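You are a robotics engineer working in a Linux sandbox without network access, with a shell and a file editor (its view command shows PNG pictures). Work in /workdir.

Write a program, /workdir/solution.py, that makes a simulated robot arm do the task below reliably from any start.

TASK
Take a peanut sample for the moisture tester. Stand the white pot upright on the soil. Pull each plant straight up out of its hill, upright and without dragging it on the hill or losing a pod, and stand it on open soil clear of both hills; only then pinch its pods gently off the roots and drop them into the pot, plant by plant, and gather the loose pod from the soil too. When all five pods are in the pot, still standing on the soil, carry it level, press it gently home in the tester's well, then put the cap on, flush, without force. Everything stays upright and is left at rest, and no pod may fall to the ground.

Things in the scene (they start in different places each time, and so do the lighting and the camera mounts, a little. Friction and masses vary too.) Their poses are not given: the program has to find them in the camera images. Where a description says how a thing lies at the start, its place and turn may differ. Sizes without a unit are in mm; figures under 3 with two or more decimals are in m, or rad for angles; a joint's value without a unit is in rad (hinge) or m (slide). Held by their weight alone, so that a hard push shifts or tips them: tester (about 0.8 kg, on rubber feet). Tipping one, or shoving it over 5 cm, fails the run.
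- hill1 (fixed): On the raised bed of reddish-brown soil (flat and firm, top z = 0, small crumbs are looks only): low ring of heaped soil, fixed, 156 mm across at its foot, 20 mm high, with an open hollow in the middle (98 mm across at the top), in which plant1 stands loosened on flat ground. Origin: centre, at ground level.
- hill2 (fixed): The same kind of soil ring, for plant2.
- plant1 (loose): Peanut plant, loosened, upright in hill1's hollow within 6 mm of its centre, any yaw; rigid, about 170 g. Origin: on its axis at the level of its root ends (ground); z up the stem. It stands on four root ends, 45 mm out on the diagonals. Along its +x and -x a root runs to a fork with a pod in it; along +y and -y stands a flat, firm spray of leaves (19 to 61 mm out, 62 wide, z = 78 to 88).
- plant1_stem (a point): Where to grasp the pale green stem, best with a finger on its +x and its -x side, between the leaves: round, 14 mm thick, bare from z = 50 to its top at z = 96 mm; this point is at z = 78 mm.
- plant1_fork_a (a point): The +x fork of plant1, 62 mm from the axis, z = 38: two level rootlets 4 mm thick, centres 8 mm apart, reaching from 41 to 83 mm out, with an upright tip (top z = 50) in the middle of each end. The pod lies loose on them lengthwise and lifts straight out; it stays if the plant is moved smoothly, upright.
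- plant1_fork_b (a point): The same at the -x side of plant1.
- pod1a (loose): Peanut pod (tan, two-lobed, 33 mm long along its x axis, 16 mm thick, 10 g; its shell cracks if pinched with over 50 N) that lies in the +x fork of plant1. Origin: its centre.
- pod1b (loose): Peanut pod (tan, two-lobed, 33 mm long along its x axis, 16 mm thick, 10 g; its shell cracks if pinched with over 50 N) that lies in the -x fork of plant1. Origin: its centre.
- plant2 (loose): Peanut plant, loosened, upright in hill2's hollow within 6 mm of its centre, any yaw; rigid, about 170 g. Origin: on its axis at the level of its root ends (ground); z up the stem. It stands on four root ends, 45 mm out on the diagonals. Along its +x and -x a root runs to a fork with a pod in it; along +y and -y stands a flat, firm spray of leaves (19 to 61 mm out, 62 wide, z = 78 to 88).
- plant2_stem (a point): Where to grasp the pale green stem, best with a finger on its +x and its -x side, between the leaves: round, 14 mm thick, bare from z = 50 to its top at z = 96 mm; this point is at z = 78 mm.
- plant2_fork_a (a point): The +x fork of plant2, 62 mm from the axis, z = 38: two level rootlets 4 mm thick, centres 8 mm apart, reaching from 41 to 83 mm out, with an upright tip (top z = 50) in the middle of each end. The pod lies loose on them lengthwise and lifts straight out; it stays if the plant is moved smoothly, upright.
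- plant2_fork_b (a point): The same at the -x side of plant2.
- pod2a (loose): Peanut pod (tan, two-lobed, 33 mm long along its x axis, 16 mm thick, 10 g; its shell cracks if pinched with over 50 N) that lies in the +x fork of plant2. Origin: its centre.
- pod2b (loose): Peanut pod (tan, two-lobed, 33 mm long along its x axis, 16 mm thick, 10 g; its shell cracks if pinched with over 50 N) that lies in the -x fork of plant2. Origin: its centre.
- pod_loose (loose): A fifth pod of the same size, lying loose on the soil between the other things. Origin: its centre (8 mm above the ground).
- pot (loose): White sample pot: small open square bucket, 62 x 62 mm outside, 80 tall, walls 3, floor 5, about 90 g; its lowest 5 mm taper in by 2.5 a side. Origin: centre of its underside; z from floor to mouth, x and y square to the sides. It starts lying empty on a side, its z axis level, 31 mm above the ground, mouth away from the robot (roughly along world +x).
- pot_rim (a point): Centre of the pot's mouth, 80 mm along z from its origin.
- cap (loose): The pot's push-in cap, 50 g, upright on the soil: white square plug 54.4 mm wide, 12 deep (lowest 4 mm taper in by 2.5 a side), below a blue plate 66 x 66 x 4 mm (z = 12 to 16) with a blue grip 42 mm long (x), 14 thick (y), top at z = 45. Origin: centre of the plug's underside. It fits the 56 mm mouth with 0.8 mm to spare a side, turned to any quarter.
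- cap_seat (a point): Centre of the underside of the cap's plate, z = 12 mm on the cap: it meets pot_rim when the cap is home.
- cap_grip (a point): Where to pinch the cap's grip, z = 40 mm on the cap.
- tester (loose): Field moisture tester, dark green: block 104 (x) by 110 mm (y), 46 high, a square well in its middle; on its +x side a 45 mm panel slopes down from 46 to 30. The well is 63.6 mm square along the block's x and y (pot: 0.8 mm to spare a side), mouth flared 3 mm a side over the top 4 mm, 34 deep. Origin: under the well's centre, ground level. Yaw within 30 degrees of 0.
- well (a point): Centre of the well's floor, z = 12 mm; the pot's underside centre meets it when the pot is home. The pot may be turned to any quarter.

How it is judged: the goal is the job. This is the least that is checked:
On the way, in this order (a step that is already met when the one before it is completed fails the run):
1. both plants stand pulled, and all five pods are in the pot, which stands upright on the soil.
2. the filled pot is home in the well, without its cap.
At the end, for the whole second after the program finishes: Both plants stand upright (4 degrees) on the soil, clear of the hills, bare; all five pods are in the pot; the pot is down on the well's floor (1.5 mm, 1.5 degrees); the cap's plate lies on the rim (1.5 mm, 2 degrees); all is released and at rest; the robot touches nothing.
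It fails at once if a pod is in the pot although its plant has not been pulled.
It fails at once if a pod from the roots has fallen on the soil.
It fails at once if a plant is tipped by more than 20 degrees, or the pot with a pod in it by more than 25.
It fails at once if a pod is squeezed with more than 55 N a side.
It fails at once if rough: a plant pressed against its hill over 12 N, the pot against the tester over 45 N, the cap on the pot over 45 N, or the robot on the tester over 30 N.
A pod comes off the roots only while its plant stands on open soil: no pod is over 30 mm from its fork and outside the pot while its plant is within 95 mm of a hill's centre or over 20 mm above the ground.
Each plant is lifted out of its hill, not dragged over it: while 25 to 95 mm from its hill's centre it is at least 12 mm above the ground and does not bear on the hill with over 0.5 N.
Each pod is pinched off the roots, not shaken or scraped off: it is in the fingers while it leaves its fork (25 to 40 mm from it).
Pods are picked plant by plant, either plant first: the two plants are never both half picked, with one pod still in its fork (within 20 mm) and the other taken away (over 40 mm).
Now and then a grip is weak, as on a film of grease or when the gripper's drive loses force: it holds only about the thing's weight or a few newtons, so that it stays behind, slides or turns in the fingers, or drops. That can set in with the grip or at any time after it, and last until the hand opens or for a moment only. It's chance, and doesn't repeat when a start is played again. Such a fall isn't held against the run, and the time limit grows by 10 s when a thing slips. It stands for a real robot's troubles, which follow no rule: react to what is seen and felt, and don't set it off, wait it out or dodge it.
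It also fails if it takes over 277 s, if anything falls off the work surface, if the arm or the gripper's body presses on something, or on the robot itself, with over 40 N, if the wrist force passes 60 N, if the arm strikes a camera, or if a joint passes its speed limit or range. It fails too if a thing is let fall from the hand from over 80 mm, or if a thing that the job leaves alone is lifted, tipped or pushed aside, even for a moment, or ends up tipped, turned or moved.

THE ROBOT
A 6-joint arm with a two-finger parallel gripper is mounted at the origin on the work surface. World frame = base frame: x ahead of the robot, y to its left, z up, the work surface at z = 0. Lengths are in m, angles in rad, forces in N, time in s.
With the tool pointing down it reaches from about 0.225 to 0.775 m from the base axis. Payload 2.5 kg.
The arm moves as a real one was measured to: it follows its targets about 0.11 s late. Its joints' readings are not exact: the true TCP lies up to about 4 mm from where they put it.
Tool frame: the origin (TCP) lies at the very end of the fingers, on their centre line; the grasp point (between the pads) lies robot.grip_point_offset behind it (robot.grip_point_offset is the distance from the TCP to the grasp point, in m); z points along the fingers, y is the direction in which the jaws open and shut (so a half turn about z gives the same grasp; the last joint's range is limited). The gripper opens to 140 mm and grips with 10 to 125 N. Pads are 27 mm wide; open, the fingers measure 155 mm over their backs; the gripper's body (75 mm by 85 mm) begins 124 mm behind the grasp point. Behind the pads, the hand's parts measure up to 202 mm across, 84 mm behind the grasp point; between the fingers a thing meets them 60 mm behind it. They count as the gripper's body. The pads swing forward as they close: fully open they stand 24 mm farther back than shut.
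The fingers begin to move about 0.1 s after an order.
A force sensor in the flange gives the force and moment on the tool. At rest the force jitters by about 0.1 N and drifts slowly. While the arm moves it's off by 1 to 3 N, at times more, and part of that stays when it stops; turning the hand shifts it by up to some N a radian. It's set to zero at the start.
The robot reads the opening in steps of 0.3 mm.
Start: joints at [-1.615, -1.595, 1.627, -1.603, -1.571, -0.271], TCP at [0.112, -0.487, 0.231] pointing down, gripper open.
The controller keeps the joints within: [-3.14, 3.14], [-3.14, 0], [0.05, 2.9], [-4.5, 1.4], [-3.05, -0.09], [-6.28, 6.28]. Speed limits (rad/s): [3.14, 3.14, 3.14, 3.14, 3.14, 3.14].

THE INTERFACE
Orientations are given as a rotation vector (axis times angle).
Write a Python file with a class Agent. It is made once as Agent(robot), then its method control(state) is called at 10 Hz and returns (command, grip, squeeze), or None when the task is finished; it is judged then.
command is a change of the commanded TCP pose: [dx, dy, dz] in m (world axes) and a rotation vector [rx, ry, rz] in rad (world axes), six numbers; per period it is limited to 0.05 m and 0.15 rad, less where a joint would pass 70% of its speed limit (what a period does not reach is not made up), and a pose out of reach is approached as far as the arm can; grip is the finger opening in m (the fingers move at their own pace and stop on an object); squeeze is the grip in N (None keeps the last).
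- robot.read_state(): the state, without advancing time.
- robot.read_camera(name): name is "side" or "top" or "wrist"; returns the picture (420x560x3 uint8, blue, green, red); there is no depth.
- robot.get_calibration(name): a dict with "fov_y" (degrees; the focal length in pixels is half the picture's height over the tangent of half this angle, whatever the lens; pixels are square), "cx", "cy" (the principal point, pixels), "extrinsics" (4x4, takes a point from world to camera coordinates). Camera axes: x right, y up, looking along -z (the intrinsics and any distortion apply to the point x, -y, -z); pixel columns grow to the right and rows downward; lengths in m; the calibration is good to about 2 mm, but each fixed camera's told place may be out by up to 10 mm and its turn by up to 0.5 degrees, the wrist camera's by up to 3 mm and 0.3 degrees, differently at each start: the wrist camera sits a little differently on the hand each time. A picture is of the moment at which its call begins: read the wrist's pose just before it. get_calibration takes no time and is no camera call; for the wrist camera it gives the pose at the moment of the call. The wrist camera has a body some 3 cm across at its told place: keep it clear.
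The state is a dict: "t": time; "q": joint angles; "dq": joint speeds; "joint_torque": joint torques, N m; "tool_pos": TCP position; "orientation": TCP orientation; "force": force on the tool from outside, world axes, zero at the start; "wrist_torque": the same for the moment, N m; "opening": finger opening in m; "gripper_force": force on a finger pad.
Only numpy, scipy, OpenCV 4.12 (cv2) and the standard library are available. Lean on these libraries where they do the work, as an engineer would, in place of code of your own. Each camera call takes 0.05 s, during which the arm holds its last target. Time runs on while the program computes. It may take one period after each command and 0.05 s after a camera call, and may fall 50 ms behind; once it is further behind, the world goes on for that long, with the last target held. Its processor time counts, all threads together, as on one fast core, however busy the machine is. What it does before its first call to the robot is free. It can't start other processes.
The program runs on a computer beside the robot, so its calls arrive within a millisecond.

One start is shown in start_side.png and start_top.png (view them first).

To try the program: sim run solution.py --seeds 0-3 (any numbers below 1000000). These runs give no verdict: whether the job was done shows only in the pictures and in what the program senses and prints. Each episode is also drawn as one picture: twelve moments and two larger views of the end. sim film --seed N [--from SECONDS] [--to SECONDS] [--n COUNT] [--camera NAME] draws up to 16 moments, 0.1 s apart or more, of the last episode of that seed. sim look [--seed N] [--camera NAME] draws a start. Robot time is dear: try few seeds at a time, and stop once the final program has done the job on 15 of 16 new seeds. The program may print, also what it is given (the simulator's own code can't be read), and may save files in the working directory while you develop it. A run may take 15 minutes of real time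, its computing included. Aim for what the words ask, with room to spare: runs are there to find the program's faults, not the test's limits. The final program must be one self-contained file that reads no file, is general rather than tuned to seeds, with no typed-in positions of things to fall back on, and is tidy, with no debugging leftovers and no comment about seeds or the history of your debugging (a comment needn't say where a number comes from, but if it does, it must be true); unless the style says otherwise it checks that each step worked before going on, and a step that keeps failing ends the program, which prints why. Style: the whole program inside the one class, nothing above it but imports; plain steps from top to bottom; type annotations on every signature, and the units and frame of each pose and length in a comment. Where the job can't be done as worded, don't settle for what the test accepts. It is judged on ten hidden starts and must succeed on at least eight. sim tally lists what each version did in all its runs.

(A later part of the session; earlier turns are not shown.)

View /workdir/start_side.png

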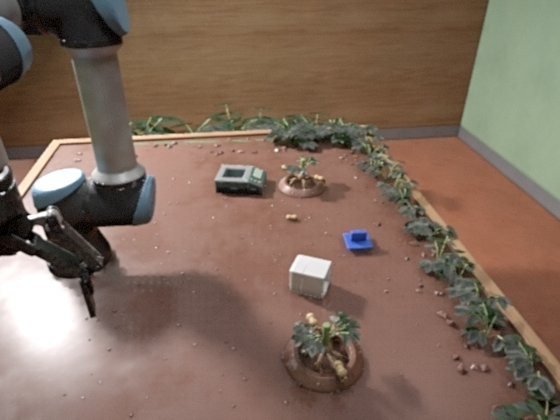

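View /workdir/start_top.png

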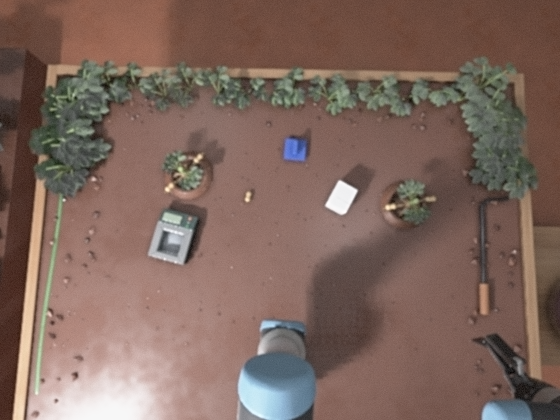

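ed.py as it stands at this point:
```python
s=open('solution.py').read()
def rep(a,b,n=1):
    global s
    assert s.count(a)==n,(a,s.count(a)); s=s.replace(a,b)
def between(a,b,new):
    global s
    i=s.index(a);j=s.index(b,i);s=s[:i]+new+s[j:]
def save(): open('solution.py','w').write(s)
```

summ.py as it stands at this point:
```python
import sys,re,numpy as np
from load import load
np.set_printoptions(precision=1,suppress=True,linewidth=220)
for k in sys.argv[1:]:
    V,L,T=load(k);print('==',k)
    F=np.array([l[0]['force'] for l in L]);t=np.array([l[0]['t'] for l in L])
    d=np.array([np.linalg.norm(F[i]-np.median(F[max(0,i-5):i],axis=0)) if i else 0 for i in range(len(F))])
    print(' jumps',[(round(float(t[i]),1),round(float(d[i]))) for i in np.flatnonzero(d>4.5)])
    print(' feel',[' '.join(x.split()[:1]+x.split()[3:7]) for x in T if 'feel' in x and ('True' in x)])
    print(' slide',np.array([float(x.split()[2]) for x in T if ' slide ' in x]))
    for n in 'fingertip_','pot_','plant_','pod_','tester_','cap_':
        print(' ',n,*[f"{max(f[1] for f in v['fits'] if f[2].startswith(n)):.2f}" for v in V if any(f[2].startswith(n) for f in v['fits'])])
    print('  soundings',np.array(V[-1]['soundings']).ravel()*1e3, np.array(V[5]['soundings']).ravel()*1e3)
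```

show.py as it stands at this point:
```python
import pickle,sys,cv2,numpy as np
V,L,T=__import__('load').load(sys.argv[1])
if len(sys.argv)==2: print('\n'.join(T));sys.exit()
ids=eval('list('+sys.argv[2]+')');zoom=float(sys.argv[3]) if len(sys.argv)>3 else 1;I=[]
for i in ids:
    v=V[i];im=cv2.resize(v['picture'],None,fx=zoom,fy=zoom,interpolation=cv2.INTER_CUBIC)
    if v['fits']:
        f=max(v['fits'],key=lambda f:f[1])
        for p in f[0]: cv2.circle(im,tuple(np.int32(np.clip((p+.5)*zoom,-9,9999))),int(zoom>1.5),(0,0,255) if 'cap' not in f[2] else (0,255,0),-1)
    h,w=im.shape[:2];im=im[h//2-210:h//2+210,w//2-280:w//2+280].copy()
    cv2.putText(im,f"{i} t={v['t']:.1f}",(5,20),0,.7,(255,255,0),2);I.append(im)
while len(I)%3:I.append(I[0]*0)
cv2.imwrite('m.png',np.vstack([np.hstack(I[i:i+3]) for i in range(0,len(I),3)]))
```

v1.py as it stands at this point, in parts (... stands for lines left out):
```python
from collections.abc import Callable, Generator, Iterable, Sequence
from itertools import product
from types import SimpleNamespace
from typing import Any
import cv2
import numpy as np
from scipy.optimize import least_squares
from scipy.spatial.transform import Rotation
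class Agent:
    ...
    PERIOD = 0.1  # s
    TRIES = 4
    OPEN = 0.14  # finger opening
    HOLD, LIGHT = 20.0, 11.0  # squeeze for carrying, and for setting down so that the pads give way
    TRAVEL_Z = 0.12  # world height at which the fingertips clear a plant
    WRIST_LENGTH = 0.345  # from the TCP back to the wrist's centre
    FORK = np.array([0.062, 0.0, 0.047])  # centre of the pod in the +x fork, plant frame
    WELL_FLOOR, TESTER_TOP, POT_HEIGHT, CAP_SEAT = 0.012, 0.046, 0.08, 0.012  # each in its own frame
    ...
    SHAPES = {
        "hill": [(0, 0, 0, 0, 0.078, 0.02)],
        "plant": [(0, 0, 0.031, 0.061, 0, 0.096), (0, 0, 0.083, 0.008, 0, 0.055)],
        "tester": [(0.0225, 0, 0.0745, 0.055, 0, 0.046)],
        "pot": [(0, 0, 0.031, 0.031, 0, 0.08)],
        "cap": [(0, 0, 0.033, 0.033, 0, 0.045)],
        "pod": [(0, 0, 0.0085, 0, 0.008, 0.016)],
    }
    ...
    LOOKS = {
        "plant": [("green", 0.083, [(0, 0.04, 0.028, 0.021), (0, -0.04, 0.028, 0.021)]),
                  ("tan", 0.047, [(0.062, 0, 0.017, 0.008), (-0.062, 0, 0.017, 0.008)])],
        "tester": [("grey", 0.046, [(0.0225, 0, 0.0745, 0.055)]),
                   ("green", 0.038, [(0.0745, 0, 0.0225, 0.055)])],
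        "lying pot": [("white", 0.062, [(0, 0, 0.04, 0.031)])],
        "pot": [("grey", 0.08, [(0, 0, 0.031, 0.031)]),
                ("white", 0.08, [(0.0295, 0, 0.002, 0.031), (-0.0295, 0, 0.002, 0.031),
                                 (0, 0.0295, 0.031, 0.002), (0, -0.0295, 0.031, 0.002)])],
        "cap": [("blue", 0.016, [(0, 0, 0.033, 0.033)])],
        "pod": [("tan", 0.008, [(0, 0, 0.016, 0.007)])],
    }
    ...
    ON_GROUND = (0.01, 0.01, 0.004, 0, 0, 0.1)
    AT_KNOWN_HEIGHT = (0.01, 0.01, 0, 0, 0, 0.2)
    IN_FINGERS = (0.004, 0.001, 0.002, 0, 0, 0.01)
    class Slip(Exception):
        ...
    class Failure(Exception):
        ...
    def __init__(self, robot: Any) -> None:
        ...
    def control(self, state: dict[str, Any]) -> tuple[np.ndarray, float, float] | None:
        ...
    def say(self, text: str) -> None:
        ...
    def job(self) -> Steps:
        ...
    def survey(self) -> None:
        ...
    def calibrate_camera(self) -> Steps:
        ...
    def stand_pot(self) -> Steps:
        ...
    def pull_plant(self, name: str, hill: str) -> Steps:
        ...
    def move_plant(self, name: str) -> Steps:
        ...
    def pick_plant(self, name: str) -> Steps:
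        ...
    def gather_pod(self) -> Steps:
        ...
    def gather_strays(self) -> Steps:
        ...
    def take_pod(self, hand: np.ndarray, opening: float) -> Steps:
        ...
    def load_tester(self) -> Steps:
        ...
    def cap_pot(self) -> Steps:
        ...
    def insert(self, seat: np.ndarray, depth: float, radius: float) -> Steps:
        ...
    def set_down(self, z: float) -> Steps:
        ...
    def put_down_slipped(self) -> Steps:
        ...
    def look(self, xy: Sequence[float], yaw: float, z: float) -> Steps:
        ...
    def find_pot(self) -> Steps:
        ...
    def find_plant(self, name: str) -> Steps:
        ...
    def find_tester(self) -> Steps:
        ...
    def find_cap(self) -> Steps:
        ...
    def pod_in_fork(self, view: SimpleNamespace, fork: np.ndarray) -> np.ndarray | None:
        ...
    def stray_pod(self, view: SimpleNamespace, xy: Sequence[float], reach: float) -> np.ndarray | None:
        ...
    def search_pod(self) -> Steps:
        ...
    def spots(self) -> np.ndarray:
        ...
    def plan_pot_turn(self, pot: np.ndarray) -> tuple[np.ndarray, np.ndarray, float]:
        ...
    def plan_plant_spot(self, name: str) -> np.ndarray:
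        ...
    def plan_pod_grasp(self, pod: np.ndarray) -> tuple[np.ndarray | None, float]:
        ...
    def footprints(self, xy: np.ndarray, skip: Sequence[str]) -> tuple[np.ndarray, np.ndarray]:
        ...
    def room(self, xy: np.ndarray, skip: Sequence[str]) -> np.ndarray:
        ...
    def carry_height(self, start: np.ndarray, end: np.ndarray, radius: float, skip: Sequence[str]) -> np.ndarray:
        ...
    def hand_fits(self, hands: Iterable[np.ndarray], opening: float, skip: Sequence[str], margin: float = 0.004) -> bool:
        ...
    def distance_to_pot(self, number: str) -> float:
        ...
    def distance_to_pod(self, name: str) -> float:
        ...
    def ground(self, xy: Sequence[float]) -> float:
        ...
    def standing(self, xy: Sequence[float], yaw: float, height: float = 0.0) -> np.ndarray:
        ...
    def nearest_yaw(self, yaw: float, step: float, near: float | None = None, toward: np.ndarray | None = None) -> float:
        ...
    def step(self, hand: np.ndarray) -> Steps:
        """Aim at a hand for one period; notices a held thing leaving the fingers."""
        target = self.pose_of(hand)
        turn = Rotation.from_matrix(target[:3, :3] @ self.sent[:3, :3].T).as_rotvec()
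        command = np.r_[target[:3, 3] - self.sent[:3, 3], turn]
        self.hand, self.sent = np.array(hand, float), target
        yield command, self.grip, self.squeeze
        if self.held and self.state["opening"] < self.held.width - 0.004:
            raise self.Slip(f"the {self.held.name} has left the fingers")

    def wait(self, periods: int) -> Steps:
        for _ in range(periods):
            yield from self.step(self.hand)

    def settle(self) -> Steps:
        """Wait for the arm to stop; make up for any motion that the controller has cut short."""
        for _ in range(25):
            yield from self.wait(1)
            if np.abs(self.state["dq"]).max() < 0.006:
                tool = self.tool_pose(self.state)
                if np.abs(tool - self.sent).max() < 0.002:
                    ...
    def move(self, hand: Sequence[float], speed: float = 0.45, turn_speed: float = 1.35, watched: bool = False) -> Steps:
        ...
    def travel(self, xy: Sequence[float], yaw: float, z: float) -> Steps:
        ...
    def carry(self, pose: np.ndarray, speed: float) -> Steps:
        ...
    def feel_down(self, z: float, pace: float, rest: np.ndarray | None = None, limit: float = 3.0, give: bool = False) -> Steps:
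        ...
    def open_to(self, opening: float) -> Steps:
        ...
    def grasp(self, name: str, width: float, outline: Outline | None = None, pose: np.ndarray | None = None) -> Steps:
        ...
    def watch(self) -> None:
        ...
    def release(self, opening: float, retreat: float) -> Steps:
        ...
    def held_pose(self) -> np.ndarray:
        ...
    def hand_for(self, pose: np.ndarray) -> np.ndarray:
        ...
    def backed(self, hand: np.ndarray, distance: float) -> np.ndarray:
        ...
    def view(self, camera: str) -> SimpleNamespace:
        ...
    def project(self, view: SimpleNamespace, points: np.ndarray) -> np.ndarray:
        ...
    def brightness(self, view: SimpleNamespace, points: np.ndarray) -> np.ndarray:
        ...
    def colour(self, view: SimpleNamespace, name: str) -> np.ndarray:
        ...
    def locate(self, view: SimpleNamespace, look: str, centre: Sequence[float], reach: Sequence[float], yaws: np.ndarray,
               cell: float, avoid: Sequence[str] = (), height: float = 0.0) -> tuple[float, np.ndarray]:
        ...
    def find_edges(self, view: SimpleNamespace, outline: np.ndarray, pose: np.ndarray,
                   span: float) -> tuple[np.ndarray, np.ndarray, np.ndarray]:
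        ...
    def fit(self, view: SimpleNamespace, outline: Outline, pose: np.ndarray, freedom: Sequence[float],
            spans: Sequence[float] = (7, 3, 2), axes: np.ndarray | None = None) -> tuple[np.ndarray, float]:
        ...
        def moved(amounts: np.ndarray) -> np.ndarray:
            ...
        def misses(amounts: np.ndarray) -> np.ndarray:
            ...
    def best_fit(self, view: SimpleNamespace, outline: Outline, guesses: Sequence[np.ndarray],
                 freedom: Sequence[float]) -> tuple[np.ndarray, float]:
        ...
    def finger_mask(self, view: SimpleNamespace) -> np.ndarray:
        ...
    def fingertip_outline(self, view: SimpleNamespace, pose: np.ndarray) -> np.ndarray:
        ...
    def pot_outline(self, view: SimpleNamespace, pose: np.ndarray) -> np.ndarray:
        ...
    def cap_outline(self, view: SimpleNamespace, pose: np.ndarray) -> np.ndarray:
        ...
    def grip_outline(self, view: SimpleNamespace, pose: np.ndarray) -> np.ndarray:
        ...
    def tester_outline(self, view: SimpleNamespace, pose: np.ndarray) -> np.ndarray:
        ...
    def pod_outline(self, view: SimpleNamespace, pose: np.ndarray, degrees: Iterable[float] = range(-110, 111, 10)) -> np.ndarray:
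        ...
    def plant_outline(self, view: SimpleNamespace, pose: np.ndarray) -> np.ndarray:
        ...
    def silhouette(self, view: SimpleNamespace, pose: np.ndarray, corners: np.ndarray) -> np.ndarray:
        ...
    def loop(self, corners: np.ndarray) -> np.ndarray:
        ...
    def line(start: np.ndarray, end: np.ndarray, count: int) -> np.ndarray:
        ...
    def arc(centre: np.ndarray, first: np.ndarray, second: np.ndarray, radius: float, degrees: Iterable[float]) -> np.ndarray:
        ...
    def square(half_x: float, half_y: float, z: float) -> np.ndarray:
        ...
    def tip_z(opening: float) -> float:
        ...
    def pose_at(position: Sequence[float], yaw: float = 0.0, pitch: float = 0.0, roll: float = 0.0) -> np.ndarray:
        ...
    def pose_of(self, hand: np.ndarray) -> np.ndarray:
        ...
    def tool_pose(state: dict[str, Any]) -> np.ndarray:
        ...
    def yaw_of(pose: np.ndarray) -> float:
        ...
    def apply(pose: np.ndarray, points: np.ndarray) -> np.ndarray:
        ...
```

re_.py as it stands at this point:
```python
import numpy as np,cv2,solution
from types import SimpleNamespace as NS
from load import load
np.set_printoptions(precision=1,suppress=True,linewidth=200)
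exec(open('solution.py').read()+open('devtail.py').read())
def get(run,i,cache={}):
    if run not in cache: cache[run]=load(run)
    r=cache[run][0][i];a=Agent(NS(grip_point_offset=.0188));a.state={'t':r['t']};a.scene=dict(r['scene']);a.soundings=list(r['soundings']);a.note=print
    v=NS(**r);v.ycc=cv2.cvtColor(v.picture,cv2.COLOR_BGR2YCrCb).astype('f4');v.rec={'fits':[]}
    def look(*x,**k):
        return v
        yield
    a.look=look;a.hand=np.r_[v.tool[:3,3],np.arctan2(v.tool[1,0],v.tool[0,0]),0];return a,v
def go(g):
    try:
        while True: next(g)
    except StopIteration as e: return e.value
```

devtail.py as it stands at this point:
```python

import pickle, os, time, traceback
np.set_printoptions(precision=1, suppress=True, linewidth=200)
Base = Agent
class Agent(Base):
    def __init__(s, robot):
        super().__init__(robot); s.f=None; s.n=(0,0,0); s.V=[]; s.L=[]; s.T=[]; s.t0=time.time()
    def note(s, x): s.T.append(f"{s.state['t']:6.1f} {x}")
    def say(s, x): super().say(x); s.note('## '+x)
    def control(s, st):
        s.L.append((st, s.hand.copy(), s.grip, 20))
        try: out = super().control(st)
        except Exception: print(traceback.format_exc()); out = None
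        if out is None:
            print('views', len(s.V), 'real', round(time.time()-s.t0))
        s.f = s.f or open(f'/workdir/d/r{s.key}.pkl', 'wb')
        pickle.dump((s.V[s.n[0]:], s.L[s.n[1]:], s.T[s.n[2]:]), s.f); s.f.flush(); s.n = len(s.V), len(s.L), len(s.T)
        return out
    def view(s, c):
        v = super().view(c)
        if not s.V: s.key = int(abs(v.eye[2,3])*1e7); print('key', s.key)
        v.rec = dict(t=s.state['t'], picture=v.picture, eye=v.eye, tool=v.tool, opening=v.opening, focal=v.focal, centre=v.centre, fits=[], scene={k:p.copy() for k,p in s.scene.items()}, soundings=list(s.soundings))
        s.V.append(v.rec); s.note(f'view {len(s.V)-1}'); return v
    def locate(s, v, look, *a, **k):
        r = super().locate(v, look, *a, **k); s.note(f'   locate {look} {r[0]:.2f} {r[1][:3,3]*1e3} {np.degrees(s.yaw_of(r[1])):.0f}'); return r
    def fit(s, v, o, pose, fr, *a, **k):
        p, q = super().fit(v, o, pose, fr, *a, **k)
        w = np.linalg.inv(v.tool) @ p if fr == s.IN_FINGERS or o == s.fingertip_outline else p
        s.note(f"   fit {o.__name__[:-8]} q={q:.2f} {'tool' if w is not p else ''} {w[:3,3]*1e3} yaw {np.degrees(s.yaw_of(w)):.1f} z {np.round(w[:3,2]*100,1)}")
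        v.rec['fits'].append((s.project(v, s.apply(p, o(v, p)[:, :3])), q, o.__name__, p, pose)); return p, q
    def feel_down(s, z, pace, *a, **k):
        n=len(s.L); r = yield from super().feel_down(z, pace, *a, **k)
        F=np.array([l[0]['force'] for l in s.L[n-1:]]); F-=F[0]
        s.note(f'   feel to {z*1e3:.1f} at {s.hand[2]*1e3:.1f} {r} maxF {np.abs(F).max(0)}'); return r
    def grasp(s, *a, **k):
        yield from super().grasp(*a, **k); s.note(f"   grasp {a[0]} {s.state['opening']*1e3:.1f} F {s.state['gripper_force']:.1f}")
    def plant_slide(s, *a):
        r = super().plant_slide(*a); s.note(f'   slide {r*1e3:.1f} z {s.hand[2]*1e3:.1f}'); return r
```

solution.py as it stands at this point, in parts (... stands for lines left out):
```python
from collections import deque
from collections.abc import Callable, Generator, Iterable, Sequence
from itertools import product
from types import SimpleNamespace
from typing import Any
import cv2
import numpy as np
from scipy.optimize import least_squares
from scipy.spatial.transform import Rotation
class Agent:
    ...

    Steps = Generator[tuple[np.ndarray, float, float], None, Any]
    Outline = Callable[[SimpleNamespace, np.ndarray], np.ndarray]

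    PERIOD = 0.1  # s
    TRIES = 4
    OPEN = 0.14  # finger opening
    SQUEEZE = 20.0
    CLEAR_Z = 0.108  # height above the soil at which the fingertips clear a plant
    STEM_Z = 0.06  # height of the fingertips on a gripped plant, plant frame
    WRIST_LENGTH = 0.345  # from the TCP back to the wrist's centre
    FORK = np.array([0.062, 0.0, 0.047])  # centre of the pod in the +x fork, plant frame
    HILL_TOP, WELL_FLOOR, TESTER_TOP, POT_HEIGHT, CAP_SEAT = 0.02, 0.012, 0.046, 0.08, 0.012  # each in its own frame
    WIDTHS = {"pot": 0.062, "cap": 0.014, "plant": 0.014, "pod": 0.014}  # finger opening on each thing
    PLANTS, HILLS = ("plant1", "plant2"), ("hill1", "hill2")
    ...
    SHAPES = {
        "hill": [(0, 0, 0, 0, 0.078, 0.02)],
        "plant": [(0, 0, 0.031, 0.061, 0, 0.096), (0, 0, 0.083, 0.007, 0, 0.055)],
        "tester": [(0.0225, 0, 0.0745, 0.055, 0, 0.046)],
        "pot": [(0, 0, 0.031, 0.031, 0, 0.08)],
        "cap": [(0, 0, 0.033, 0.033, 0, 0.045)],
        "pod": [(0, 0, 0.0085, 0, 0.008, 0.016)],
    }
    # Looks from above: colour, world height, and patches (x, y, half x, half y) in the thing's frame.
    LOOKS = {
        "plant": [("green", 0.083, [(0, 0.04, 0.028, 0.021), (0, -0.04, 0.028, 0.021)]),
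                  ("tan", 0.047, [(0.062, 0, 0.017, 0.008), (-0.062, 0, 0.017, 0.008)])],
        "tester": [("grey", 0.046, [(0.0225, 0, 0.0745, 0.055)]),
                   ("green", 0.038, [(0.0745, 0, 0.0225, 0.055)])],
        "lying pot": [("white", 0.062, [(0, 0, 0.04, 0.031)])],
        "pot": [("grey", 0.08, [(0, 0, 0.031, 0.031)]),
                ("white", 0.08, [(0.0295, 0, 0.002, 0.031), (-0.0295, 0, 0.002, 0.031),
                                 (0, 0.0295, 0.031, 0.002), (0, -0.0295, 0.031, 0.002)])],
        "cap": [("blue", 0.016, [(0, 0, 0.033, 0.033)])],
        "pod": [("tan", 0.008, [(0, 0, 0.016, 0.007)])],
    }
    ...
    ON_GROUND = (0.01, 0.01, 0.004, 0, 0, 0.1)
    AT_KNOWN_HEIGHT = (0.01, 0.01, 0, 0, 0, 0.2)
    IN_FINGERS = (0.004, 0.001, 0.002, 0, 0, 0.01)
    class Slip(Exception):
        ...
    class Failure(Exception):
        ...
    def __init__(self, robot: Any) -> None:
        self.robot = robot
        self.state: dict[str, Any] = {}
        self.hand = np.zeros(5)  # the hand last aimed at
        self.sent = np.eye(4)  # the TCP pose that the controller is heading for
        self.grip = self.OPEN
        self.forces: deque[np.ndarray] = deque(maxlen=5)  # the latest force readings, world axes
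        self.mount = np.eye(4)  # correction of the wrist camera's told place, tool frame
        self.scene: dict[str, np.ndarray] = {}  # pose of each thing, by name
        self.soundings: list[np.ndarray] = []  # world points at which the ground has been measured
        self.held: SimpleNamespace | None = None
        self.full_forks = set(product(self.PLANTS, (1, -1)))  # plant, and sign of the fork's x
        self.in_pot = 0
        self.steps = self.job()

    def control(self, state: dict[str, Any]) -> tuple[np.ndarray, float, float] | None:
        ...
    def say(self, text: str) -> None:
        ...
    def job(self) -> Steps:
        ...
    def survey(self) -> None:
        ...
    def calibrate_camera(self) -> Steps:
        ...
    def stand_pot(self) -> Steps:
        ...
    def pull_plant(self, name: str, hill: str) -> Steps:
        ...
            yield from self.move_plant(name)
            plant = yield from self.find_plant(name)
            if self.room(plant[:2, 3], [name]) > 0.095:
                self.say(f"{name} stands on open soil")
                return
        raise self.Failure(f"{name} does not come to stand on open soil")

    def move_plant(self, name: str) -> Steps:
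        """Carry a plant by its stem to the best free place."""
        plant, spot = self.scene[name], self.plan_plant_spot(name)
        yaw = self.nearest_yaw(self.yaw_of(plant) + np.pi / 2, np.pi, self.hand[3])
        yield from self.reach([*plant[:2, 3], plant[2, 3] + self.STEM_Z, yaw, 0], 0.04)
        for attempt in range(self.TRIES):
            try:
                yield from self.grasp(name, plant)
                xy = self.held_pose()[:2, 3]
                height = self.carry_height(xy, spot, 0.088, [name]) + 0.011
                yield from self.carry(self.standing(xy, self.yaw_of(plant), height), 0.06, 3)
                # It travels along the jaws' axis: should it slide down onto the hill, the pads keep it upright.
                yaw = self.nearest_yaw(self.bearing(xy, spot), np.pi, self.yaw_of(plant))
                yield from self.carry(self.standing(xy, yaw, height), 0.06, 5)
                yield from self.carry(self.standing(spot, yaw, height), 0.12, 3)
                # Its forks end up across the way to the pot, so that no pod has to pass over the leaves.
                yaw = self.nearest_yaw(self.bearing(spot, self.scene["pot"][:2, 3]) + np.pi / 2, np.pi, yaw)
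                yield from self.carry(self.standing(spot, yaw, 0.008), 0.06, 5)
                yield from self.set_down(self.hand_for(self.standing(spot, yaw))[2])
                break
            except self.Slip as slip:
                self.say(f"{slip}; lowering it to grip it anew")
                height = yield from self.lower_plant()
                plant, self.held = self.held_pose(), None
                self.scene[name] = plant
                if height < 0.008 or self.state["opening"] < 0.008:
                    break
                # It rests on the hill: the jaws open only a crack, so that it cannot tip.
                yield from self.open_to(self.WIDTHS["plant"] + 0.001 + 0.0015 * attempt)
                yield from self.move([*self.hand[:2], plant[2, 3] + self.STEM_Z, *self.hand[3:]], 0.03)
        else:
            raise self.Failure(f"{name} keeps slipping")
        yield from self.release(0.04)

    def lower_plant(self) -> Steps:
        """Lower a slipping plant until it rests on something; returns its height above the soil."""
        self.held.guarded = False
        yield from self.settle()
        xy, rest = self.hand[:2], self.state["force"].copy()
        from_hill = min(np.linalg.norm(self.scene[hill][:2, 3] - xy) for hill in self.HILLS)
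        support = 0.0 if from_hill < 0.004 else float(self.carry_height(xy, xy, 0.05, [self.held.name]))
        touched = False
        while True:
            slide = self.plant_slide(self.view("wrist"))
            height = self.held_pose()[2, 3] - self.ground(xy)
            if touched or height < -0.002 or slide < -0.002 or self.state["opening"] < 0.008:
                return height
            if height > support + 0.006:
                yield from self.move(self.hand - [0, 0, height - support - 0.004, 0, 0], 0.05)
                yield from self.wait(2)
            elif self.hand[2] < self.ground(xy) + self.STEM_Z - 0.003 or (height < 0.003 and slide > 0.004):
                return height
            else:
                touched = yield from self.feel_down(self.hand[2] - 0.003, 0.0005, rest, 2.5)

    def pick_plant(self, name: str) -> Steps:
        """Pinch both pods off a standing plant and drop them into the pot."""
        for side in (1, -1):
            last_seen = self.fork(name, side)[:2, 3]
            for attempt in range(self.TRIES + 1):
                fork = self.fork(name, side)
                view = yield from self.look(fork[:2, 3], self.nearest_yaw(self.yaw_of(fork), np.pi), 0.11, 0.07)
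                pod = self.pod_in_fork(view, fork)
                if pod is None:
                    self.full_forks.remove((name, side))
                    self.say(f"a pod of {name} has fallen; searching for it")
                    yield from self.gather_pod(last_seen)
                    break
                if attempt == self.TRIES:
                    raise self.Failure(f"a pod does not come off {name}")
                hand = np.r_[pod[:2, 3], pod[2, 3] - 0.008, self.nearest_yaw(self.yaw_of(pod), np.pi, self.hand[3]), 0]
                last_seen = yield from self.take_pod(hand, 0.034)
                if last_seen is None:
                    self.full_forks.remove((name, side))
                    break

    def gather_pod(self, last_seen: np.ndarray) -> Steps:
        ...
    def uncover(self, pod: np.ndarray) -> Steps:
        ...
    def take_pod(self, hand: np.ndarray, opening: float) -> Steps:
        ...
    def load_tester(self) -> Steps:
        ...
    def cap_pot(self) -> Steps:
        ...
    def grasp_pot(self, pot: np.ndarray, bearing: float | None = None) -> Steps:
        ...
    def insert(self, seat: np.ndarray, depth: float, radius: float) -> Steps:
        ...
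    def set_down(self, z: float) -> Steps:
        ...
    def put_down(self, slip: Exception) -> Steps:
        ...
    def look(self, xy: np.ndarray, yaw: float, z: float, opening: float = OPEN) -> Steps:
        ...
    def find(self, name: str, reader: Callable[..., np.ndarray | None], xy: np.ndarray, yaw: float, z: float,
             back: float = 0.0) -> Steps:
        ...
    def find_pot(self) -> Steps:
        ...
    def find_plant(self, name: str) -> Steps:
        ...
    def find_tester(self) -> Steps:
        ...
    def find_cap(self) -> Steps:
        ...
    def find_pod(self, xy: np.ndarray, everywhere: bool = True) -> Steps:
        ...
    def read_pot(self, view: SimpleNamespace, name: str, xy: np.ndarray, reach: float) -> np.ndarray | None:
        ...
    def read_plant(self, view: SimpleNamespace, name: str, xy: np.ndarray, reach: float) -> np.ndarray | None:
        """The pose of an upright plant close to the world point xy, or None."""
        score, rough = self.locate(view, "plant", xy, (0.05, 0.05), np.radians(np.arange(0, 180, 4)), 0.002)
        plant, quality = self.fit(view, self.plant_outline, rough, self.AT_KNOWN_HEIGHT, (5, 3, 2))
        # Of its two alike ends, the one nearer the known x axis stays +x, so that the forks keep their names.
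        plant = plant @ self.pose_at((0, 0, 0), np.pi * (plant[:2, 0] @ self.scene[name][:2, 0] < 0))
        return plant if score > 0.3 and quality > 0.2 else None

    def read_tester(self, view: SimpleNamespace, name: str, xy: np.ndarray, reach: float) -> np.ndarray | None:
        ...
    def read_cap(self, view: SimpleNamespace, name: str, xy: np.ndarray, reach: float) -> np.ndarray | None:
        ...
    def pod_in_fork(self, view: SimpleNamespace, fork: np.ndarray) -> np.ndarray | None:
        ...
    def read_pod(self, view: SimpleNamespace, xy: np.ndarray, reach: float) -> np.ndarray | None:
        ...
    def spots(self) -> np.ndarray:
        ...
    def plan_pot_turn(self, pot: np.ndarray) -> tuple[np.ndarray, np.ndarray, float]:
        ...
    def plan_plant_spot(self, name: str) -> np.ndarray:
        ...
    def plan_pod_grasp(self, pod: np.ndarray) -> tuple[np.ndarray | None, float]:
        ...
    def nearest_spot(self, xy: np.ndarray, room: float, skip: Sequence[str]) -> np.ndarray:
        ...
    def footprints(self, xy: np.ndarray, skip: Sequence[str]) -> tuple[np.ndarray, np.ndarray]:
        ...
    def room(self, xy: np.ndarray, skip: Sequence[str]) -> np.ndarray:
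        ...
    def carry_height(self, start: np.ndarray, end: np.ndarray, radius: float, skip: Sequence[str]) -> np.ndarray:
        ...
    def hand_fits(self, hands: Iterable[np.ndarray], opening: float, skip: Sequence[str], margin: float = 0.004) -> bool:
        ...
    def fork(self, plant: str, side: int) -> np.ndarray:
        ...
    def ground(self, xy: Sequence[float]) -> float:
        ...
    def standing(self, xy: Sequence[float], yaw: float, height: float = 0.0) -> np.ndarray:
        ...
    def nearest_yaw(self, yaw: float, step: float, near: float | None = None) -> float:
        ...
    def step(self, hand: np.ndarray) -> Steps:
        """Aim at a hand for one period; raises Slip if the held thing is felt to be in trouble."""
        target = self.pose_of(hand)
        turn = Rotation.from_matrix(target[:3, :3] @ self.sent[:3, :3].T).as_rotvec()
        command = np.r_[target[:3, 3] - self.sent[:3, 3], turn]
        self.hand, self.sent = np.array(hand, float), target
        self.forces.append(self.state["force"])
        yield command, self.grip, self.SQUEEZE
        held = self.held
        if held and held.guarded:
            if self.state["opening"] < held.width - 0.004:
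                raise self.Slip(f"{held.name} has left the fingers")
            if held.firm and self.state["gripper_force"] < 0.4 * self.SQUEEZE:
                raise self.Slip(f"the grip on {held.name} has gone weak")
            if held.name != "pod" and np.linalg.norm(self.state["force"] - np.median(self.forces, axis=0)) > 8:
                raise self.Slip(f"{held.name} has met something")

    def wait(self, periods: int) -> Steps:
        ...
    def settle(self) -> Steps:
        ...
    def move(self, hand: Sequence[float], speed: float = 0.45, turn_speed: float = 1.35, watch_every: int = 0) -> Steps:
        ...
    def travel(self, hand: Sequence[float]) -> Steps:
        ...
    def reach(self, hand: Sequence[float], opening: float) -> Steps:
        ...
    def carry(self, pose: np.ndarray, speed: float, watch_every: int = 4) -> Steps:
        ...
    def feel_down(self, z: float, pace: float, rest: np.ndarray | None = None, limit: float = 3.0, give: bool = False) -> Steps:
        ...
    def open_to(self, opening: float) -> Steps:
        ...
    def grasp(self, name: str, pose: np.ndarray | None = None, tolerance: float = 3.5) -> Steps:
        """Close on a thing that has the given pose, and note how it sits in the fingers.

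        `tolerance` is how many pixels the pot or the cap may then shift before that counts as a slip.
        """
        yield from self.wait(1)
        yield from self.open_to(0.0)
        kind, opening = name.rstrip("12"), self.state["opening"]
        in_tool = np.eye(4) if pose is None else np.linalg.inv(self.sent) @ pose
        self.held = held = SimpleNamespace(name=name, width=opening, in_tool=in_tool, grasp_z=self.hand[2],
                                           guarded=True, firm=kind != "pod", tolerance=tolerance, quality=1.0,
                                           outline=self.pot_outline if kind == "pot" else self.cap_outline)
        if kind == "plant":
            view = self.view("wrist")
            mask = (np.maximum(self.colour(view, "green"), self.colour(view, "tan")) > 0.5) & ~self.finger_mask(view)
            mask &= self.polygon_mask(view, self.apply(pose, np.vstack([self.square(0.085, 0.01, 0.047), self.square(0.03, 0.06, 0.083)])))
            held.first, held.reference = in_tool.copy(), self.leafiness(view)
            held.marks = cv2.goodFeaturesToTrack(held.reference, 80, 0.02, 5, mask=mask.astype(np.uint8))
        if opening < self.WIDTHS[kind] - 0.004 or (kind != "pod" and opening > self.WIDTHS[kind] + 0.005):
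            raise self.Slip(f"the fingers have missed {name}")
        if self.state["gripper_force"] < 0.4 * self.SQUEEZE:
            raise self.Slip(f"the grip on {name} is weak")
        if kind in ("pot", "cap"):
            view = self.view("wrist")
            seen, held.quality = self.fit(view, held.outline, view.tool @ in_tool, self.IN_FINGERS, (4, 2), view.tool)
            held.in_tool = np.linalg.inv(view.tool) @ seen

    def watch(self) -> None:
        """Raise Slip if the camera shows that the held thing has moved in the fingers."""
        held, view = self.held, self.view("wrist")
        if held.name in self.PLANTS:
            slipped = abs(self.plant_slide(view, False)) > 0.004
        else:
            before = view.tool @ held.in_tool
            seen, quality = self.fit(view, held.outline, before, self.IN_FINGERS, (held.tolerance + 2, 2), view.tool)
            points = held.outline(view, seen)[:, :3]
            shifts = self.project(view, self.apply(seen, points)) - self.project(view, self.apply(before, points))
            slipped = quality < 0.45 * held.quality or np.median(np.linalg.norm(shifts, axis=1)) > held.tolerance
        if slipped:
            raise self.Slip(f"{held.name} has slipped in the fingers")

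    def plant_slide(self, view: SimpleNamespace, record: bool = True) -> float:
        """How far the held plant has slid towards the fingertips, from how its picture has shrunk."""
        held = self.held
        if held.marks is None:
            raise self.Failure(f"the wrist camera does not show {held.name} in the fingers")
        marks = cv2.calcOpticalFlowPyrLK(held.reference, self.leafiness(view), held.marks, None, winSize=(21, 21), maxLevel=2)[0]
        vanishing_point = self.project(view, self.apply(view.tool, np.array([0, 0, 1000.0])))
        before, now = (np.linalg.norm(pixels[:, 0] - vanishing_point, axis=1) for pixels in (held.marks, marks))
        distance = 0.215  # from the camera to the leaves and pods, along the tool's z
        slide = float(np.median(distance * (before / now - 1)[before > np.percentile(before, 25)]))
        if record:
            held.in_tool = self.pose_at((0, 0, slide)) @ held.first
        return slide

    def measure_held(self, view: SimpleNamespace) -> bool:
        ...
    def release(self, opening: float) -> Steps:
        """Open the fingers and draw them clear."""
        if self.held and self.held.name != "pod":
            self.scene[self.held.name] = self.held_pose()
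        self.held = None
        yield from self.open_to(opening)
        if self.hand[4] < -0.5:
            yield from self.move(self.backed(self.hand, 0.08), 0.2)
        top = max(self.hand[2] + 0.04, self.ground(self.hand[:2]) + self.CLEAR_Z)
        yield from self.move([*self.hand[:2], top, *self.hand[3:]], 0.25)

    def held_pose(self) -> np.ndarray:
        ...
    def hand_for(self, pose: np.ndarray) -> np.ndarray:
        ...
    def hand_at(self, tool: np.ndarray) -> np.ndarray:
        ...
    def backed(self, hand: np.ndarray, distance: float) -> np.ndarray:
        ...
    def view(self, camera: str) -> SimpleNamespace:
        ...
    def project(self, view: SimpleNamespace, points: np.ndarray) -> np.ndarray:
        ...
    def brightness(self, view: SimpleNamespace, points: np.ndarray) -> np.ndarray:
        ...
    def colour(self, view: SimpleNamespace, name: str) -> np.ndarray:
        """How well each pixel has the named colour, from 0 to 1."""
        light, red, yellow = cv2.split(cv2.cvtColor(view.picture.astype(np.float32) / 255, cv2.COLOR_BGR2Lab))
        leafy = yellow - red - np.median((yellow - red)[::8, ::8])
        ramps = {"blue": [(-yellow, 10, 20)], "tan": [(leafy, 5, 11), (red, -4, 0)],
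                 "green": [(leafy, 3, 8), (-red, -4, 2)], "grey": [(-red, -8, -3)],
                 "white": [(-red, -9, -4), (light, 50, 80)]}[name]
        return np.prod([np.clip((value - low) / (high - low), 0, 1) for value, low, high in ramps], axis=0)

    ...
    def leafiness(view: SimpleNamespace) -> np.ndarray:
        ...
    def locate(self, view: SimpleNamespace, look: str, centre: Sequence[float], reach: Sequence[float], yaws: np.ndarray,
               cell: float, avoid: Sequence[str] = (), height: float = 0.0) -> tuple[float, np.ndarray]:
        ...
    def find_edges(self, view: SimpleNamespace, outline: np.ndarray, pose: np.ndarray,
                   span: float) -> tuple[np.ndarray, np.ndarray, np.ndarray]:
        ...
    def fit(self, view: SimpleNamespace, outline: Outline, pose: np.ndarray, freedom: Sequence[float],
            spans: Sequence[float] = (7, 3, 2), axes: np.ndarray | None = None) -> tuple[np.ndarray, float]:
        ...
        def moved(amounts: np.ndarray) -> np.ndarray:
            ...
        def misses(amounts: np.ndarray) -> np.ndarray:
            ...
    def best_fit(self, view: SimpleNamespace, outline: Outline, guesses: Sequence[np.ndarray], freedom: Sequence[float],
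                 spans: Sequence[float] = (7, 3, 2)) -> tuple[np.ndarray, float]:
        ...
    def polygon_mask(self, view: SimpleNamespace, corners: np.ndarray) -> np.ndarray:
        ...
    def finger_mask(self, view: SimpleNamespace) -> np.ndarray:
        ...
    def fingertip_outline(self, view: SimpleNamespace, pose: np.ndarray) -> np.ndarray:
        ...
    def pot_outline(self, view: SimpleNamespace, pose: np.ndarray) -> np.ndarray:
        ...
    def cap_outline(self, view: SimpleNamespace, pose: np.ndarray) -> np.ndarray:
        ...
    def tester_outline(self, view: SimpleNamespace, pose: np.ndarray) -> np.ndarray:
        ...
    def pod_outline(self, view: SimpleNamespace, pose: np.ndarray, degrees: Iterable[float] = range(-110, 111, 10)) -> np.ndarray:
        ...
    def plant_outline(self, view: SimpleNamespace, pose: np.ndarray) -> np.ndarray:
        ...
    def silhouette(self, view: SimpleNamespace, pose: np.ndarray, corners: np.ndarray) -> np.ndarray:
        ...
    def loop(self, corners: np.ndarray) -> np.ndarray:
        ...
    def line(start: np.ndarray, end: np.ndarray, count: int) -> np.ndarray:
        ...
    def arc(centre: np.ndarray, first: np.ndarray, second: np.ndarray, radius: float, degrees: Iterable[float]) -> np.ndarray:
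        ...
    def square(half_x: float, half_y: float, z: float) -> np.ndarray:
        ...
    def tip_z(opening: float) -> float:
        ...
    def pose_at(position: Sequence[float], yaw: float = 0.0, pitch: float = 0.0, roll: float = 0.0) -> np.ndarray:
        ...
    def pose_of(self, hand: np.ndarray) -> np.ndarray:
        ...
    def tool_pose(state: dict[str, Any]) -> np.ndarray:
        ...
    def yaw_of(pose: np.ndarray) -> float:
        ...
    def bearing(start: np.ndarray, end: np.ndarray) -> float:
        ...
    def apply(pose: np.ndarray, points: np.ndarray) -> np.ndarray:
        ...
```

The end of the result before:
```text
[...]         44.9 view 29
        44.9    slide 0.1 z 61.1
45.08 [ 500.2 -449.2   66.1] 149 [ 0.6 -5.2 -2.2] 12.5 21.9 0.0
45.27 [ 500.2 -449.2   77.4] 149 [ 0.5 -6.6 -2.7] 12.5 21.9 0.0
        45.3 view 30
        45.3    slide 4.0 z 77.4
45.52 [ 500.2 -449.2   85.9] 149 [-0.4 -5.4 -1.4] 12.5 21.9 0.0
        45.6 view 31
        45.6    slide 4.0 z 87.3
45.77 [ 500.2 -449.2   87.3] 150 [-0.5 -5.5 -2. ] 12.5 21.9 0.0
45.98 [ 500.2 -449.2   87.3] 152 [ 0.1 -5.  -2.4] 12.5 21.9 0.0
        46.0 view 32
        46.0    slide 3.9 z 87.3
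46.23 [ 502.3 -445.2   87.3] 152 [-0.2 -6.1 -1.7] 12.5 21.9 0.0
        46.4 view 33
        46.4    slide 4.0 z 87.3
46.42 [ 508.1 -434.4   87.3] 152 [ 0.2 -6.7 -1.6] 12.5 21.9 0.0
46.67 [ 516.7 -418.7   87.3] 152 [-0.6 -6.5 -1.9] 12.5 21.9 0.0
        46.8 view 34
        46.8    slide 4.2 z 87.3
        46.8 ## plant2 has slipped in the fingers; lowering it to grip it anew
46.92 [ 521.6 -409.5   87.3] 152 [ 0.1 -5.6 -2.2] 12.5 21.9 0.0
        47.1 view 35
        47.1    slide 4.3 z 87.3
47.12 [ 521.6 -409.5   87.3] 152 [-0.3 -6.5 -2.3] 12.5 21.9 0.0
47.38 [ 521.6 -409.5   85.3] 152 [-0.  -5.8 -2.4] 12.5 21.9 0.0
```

```bash
cd /workdir; python3 - <<'E'
from ed import *
between("    def move_plant(","    def pick_plant",'''    def move_plant(self, name: str) -> Steps:
        """Carry a plant by its stem to the best free place; after a bad slip it is left where it comes to rest."""
        plant, spot = self.scene[name], self.plan_plant_spot(name)
        yaw = self.nearest_yaw(self.yaw_of(plant) + np.pi / 2, np.pi, self.hand[3])
        yield from self.reach([*plant[:2, 3], plant[2, 3] + self.STEM_Z, yaw, 0], 0.048)
        doubtful, regrips = False, 0
        for _ in range(2 * self.TRIES):
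            try:
                if self.held is None:
                    yield from self.grasp(name, plant)
                xy, yaw = self.held_pose()[:2, 3], self.yaw_of(self.held_pose())
                height = self.carry_height(xy, spot, 0.088, [name]) + 0.012
                yield from self.carry(self.standing(xy, yaw, height), 0.03 if doubtful else 0.06, 2 if doubtful else 3)
                doubtful, self.squeeze = False, self.FIRM
                if np.linalg.norm(spot - xy) > 0.02:
                    # It travels along the jaws' axis: should it slide down onto the hill, the pads keep it upright.
                    yaw = self.nearest_yaw(self.bearing(xy, spot), np.pi, yaw)
                    yield from self.carry(self.standing(xy, yaw, height), 0.06, 6)
                yield from self.carry(self.standing(spot, yaw, height), 0.12, 3)
                # Its forks end up across the way to the pot, so that no pod has to pass over the leaves.
                yaw = self.nearest_yaw(self.bearing(spot, self.scene["pot"][:2, 3]) + np.pi / 2, np.pi, yaw)
                yield from self.carry(self.standing(spot, yaw, 0.008), 0.06, 6)
                yield from self.set_down(self.hand_for(self.standing(spot, yaw))[2])
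                break
            except self.Slip as slip:
                self.say(str(slip))
                self.held.guarded = False
                yield from self.settle()
                slide = self.plant_slide(self.view("wrist"))
                aloft = self.held_pose()[2, 3] - self.ground(self.hand[:2]) > 0.006
                if aloft and slide < 0.02 and self.grip_is_firm() and not doubtful:
                    self.held.guarded = doubtful = True  # it seems to hold again: the next lift will tell
                    continue
                height, slide = yield from self.lower_plant(slide)
                if height < 0.005 or slide > 0.028 or self.state["opening"] < 0.008:
                    break
                # It rests on the hill: the jaws open only a crack, so that it cannot tip, and close lightly.
                plant, self.held, self.squeeze, doubtful = self.held_pose(), None, self.LIGHT, True
                yield from self.open_to(self.state["opening"] + 0.002 + 0.001 * regrips)
                regrips += 1
        else:
            raise self.Failure(f"{name} keeps slipping")
        yield from self.release(0.048)

    def lower_plant(self, slide: float) -> Steps:
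        """Lower a plant that has slid in the fingers until it rests; returns its height above the soil and its slide."""
        xy, rest = self.hand[:2], self.held.rest
        in_hollow = min(np.linalg.norm(self.scene[hill][:2, 3] - xy) for hill in self.HILLS) < 0.003
        support = 0.0 if in_hollow else float(self.carry_height(xy, xy, 0.05, [self.held.name]))
        while True:
            height = self.held_pose()[2, 3] - self.ground(xy)
            pressing = self.state["force"][2] - rest[2] > 4
            if pressing or height < 0.002 or slide < -0.002 or self.state["opening"] < 0.008:
                return height, slide
            if height > support + 0.006:
                yield from self.move(self.hand - [0, 0, height - support - 0.004, 0, 0], 0.05)
                yield from self.wait(2)
            elif (yield from self.feel_down(self.hand[2] - 0.003, 0.0005, rest, 4.0)):
                return height, slide
            slide = self.plant_slide(self.view("wrist"))

''')
rep("    SQUEEZE = 20.0\n","    FIRM, LIGHT = 20.0, 10.0  # squeeze\n")
rep("        self.grip = self.OPEN\n        self.forces","        self.grip, self.squeeze = self.OPEN, self.FIRM\n        self.forces")
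between("        yield command, self.grip","    def wait(",'''        yield command, self.grip, self.squeeze
        held = self.held
        if held and held.guarded:
            if self.state["opening"] < min(held.width, self.WIDTHS[held.name.rstrip("12")]) - 0.004:
                raise self.Slip(f"{held.name} has left the fingers")
            if held.firm and not self.grip_is_firm():
                raise self.Slip(f"the grip on {held.name} has gone weak")
            push = self.state["force"] - np.median(self.forces, axis=0)
            if held.name != "pod" and max(np.linalg.norm(push[:2]), push[2]) > 8:
                raise self.Slip(f"{held.name} has met something")

    def grip_is_firm(self) -> bool:
        return self.state["gripper_force"] > 0.65 * self.held.squeeze

''')
rep('''        if self.state["gripper_force"] < 0.4 * self.SQUEEZE:''','''        if not self.grip_is_firm():''')
rep('''tolerance=tolerance, quality=1.0,
''','''tolerance=tolerance, quality=1.0,
                                           squeeze=self.squeeze, rest=self.state["force"], slide=0.0,
''')
rep("slipped = abs(self.plant_slide(view, False)) > 0.004","slipped = abs(self.plant_slide(view, False) - held.slide) > 0.004")
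rep('''            raise self.Slip(f"{held.name} has slipped in the fingers")
''','''            raise self.Slip(f"{held.name} has slipped in the fingers")
        held.rest = np.median(self.forces, axis=0)
''')
rep("held.in_tool = self.pose_at((0, 0, slide)) @ held.first","held.slide, held.in_tool = slide, self.pose_at((0, 0, slide)) @ held.first")
rep("        self.held = None\n        yield from self.open_to(opening)","        self.held, self.squeeze = None, self.FIRM\n        yield from self.open_to(opening)")
rep('''        "tester": [("grey"''','''        "stem": [("pale green", 0.096, [(0, 0, 0.006, 0.006)])],
        "tester": [("grey"''')
rep('''"green": [(leafy, 3, 8), (-red, -4, 2)],''','''"green": [(leafy, 3, 8), (-red, -4, 2)], "pale green": [(leafy, 10, 60)],''')
rep('''        # Of its two alike ends''','''        stem = self.locate(view, "stem", rough[:2, 3], (0.025, 0.025), np.zeros(1), 0.001)[1]
        if np.linalg.norm(stem[:2, 3] - plant[:2, 3]) > 0.006:  # it leans, with roots on the hill: go by the stem
            plant[:2, 3] += 0.75 * (stem[:2, 3] - plant[:2, 3])
        # Of its two alike ends''')
save()
t=open('devtail.py').read()
t=t.replace("picture=v.picture, eye","picture=cv2.imencode('.jpg',v.picture,[1,98,cv2.IMWRITE_JPEG_SAMPLING_FACTOR,cv2.IMWRITE_JPEG_SAMPLING_FACTOR_444])[1], eye")
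open('devtail.py','w').write(t)
t=open('load.py').read().replace("V+=a;","V+=[dict(v,picture=__import__('cv2').imdecode(v['picture'],1)) if v['picture'].ndim<3 else v for v in a];");open('load.py','w').write(t)
t=open('inj.py').read()+'''    def pick_plant(s, n):
        if 'nopick' not in PLAN.get(s.key,[]): yield from super().pick_plant(n)
    def gather_pod(s, n):
        if 'nopick' not in PLAN.get(s.key,[]): yield from super().gather_pod(n)
    def pull_plant(s, *n):
        if 'nopull' not in PLAN.get(s.key,[]): yield from super().pull_plant(*n)
    def load_tester(s):
        if 'noload' in PLAN.get(s.key,[]): raise s.Failure('end of test')
        yield from super().load_tester()
'''
open('inj.py','w').write(t)
E
python3 -c "
from re_ import *
I=[]
for k in 2,3,4,5,6,7,8,9:
  V=load(k)[0]
  for i,w in enumerate(V):
    if any('plant' in f[2] for f in w['fits']):
      a,v=get(k,i);a.note=lambda x:0;f=w['fits'][0];s,st=a.locate(v,'stem',f[4][:2,3],(.025,.025),np.zeros(1),.001);d=(st[:2,3]-f[3][:2,3])*1e3;print(k,i,round(s,2),d,round(f[1],2),end=' | ')
      if np.linalg.norm(d)>3.5:
        im=cv2.resize(v.picture,None,fx=2,fy=2)
        for p in f[0]: cv2.circle(im,tuple(np.int32((p+.5)*2)),1,(0,0,255),-1)
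        cv2.circle(im,tuple(np.int32(a.project(v,st[:3,3]+[0,0,.096])*2)),4,(255,0,0),-1);I.append(im[200:700,310:810])
  print()
cv2.imwrite('m.png',np.hstack(I))
"; python3 summ.py 6 7 9 | grep jumps; python3 show.py 7 'range(56,65)'; cp m.png m0.png
```

```text
2 13 0.37 [1.9 4.2] 0.63 | 2 35 0.39 [-0.3 -2.1] 0.62 | 2 38 0.43 [0.6 2.4] 0.56 | 2 57 0.36 [ 0.6 -0.8] 0.6 | 
3 13 0.36 [-1.6  2. ] 0.65 | 3 33 0.39 [0.  2.2] 0.57 | 3 36 0.37 [ 0.3 -1. ] 0.68 | 3 53 0.4 [ 0.7 -0.8] 0.62 | 
4 13 0.4 [1.2 0.1] 0.65 | 4 31 0.38 [ 1.  -0.7] 0.63 | 4 34 0.36 [ 0.  -0.3] 0.65 | 4 55 0.38 [ 0.7 -1.2] 0.62 | 
5 13 0.38 [ 0.5 -0.4] 0.69 | 5 34 0.39 [ 0.2 -1.4] 0.63 | 5 37 0.42 [2.1 0.1] 0.71 | 5 55 0.34 [-0.7 -0.3] 0.47 | 
6 18 0.36 [-2.1  1.3] 0.81 | 6 27 0.38 [-1.4  0.3] 0.45 | 6 58 0.36 [0.8 2.1] 0.57 | 6 64 0.38 [ 1.1 -0. ] 0.54 | 6 80 0.39 [ 0.8 -0.4] 0.56 | 
7 16 0.38 [ 0.8 -1.1] 0.65 | 7 20 0.37 [-0.1 -1.1] 0.68 | 7 55 0.41 [-0.   1.4] 0.65 | 7 59 0.39 [-0.3  0.1] 0.56 | 7 74 0.39 [ 0.5 -0.8] 0.53 | 7 77 0.4 [ 0.3 -1.4] 0.68 | 
8 13 0.37 [-1.1  0.2] 0.56 | 8 18 0.37 [-0.5 -0.2] 0.51 | 8 37 0.39 [-0.7  0.8] 0.5 | 8 40 0.41 [-0.5  1.2] 0.54 | 8 52 0.37 [-13.9  -7.9] 0.5 | 
9 15 0.4 [0.8 1.9] 0.56 | 9 36 0.39 [-0.2  0.5] 0.66 | 9 42 0.23 [0.4 0.7] 0.53 | 9 53 0.27 [ 2.6 -0.3] 0.53 | 9 64 0.39 [ 0.9 -1. ] 0.51 | 
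 jumps [(22.8, 5), (49.8, 6), (49.9, 10), (50.0, 12), (50.1, 9), (50.2, 5), (50.6, 9), (50.7, 12), (50.8, 12), (51.4, 6), (51.5, 6), (51.9, 6), (53.9, 5), (54.0, 5), (54.5, 6), (58.0, 7), (58.1, 11), (58.2, 13), (58.3, 7), (58.5, 5), (58.6, 9), (58.7, 8), (58.8, 7), (58.9, 7), (59.0, 7), (59.1, 7), (59.2, 13), (59.3, 18), (59.4, 11), (59.5, 10), (59.6, 10), (59.8, 5), (59.9, 51), (60.0, 51), (60.1, 50), (79.1, 9), (79.2, 6), (79.3, 5), (80.1, 5), (80.2, 5), (80.3, 6), (96.9, 11), (97.0, 10), (120.9, 5), (128.9, 6), (129.0, 6)]
 jumps [(15.8, 5), (15.9, 5), (45.7, 8), (45.8, 13), (45.9, 13), (46.0, 7), (46.1, 5), (46.4, 10), (46.5, 13), (46.6, 13), (46.9, 6), (47.7, 5), (47.8, 5), (48.2, 7), (48.3, 7), (52.0, 6), (52.2, 8), (52.3, 16), (52.4, 33), (52.5, 29), (52.6, 26), (52.7, 16), (52.8, 16), (52.9, 7), (53.0, 8), (53.1, 7), (53.2, 5), (53.3, 5), (53.4, 5), (53.5, 7), (53.7, 7), (54.3, 55), (54.4, 54), (54.5, 54), (74.6, 6), (74.7, 6)]
 jumps [(13.1, 7), (13.2, 5), (46.3, 7), (46.4, 8), (127.5, 6), (127.6, 5)]
```

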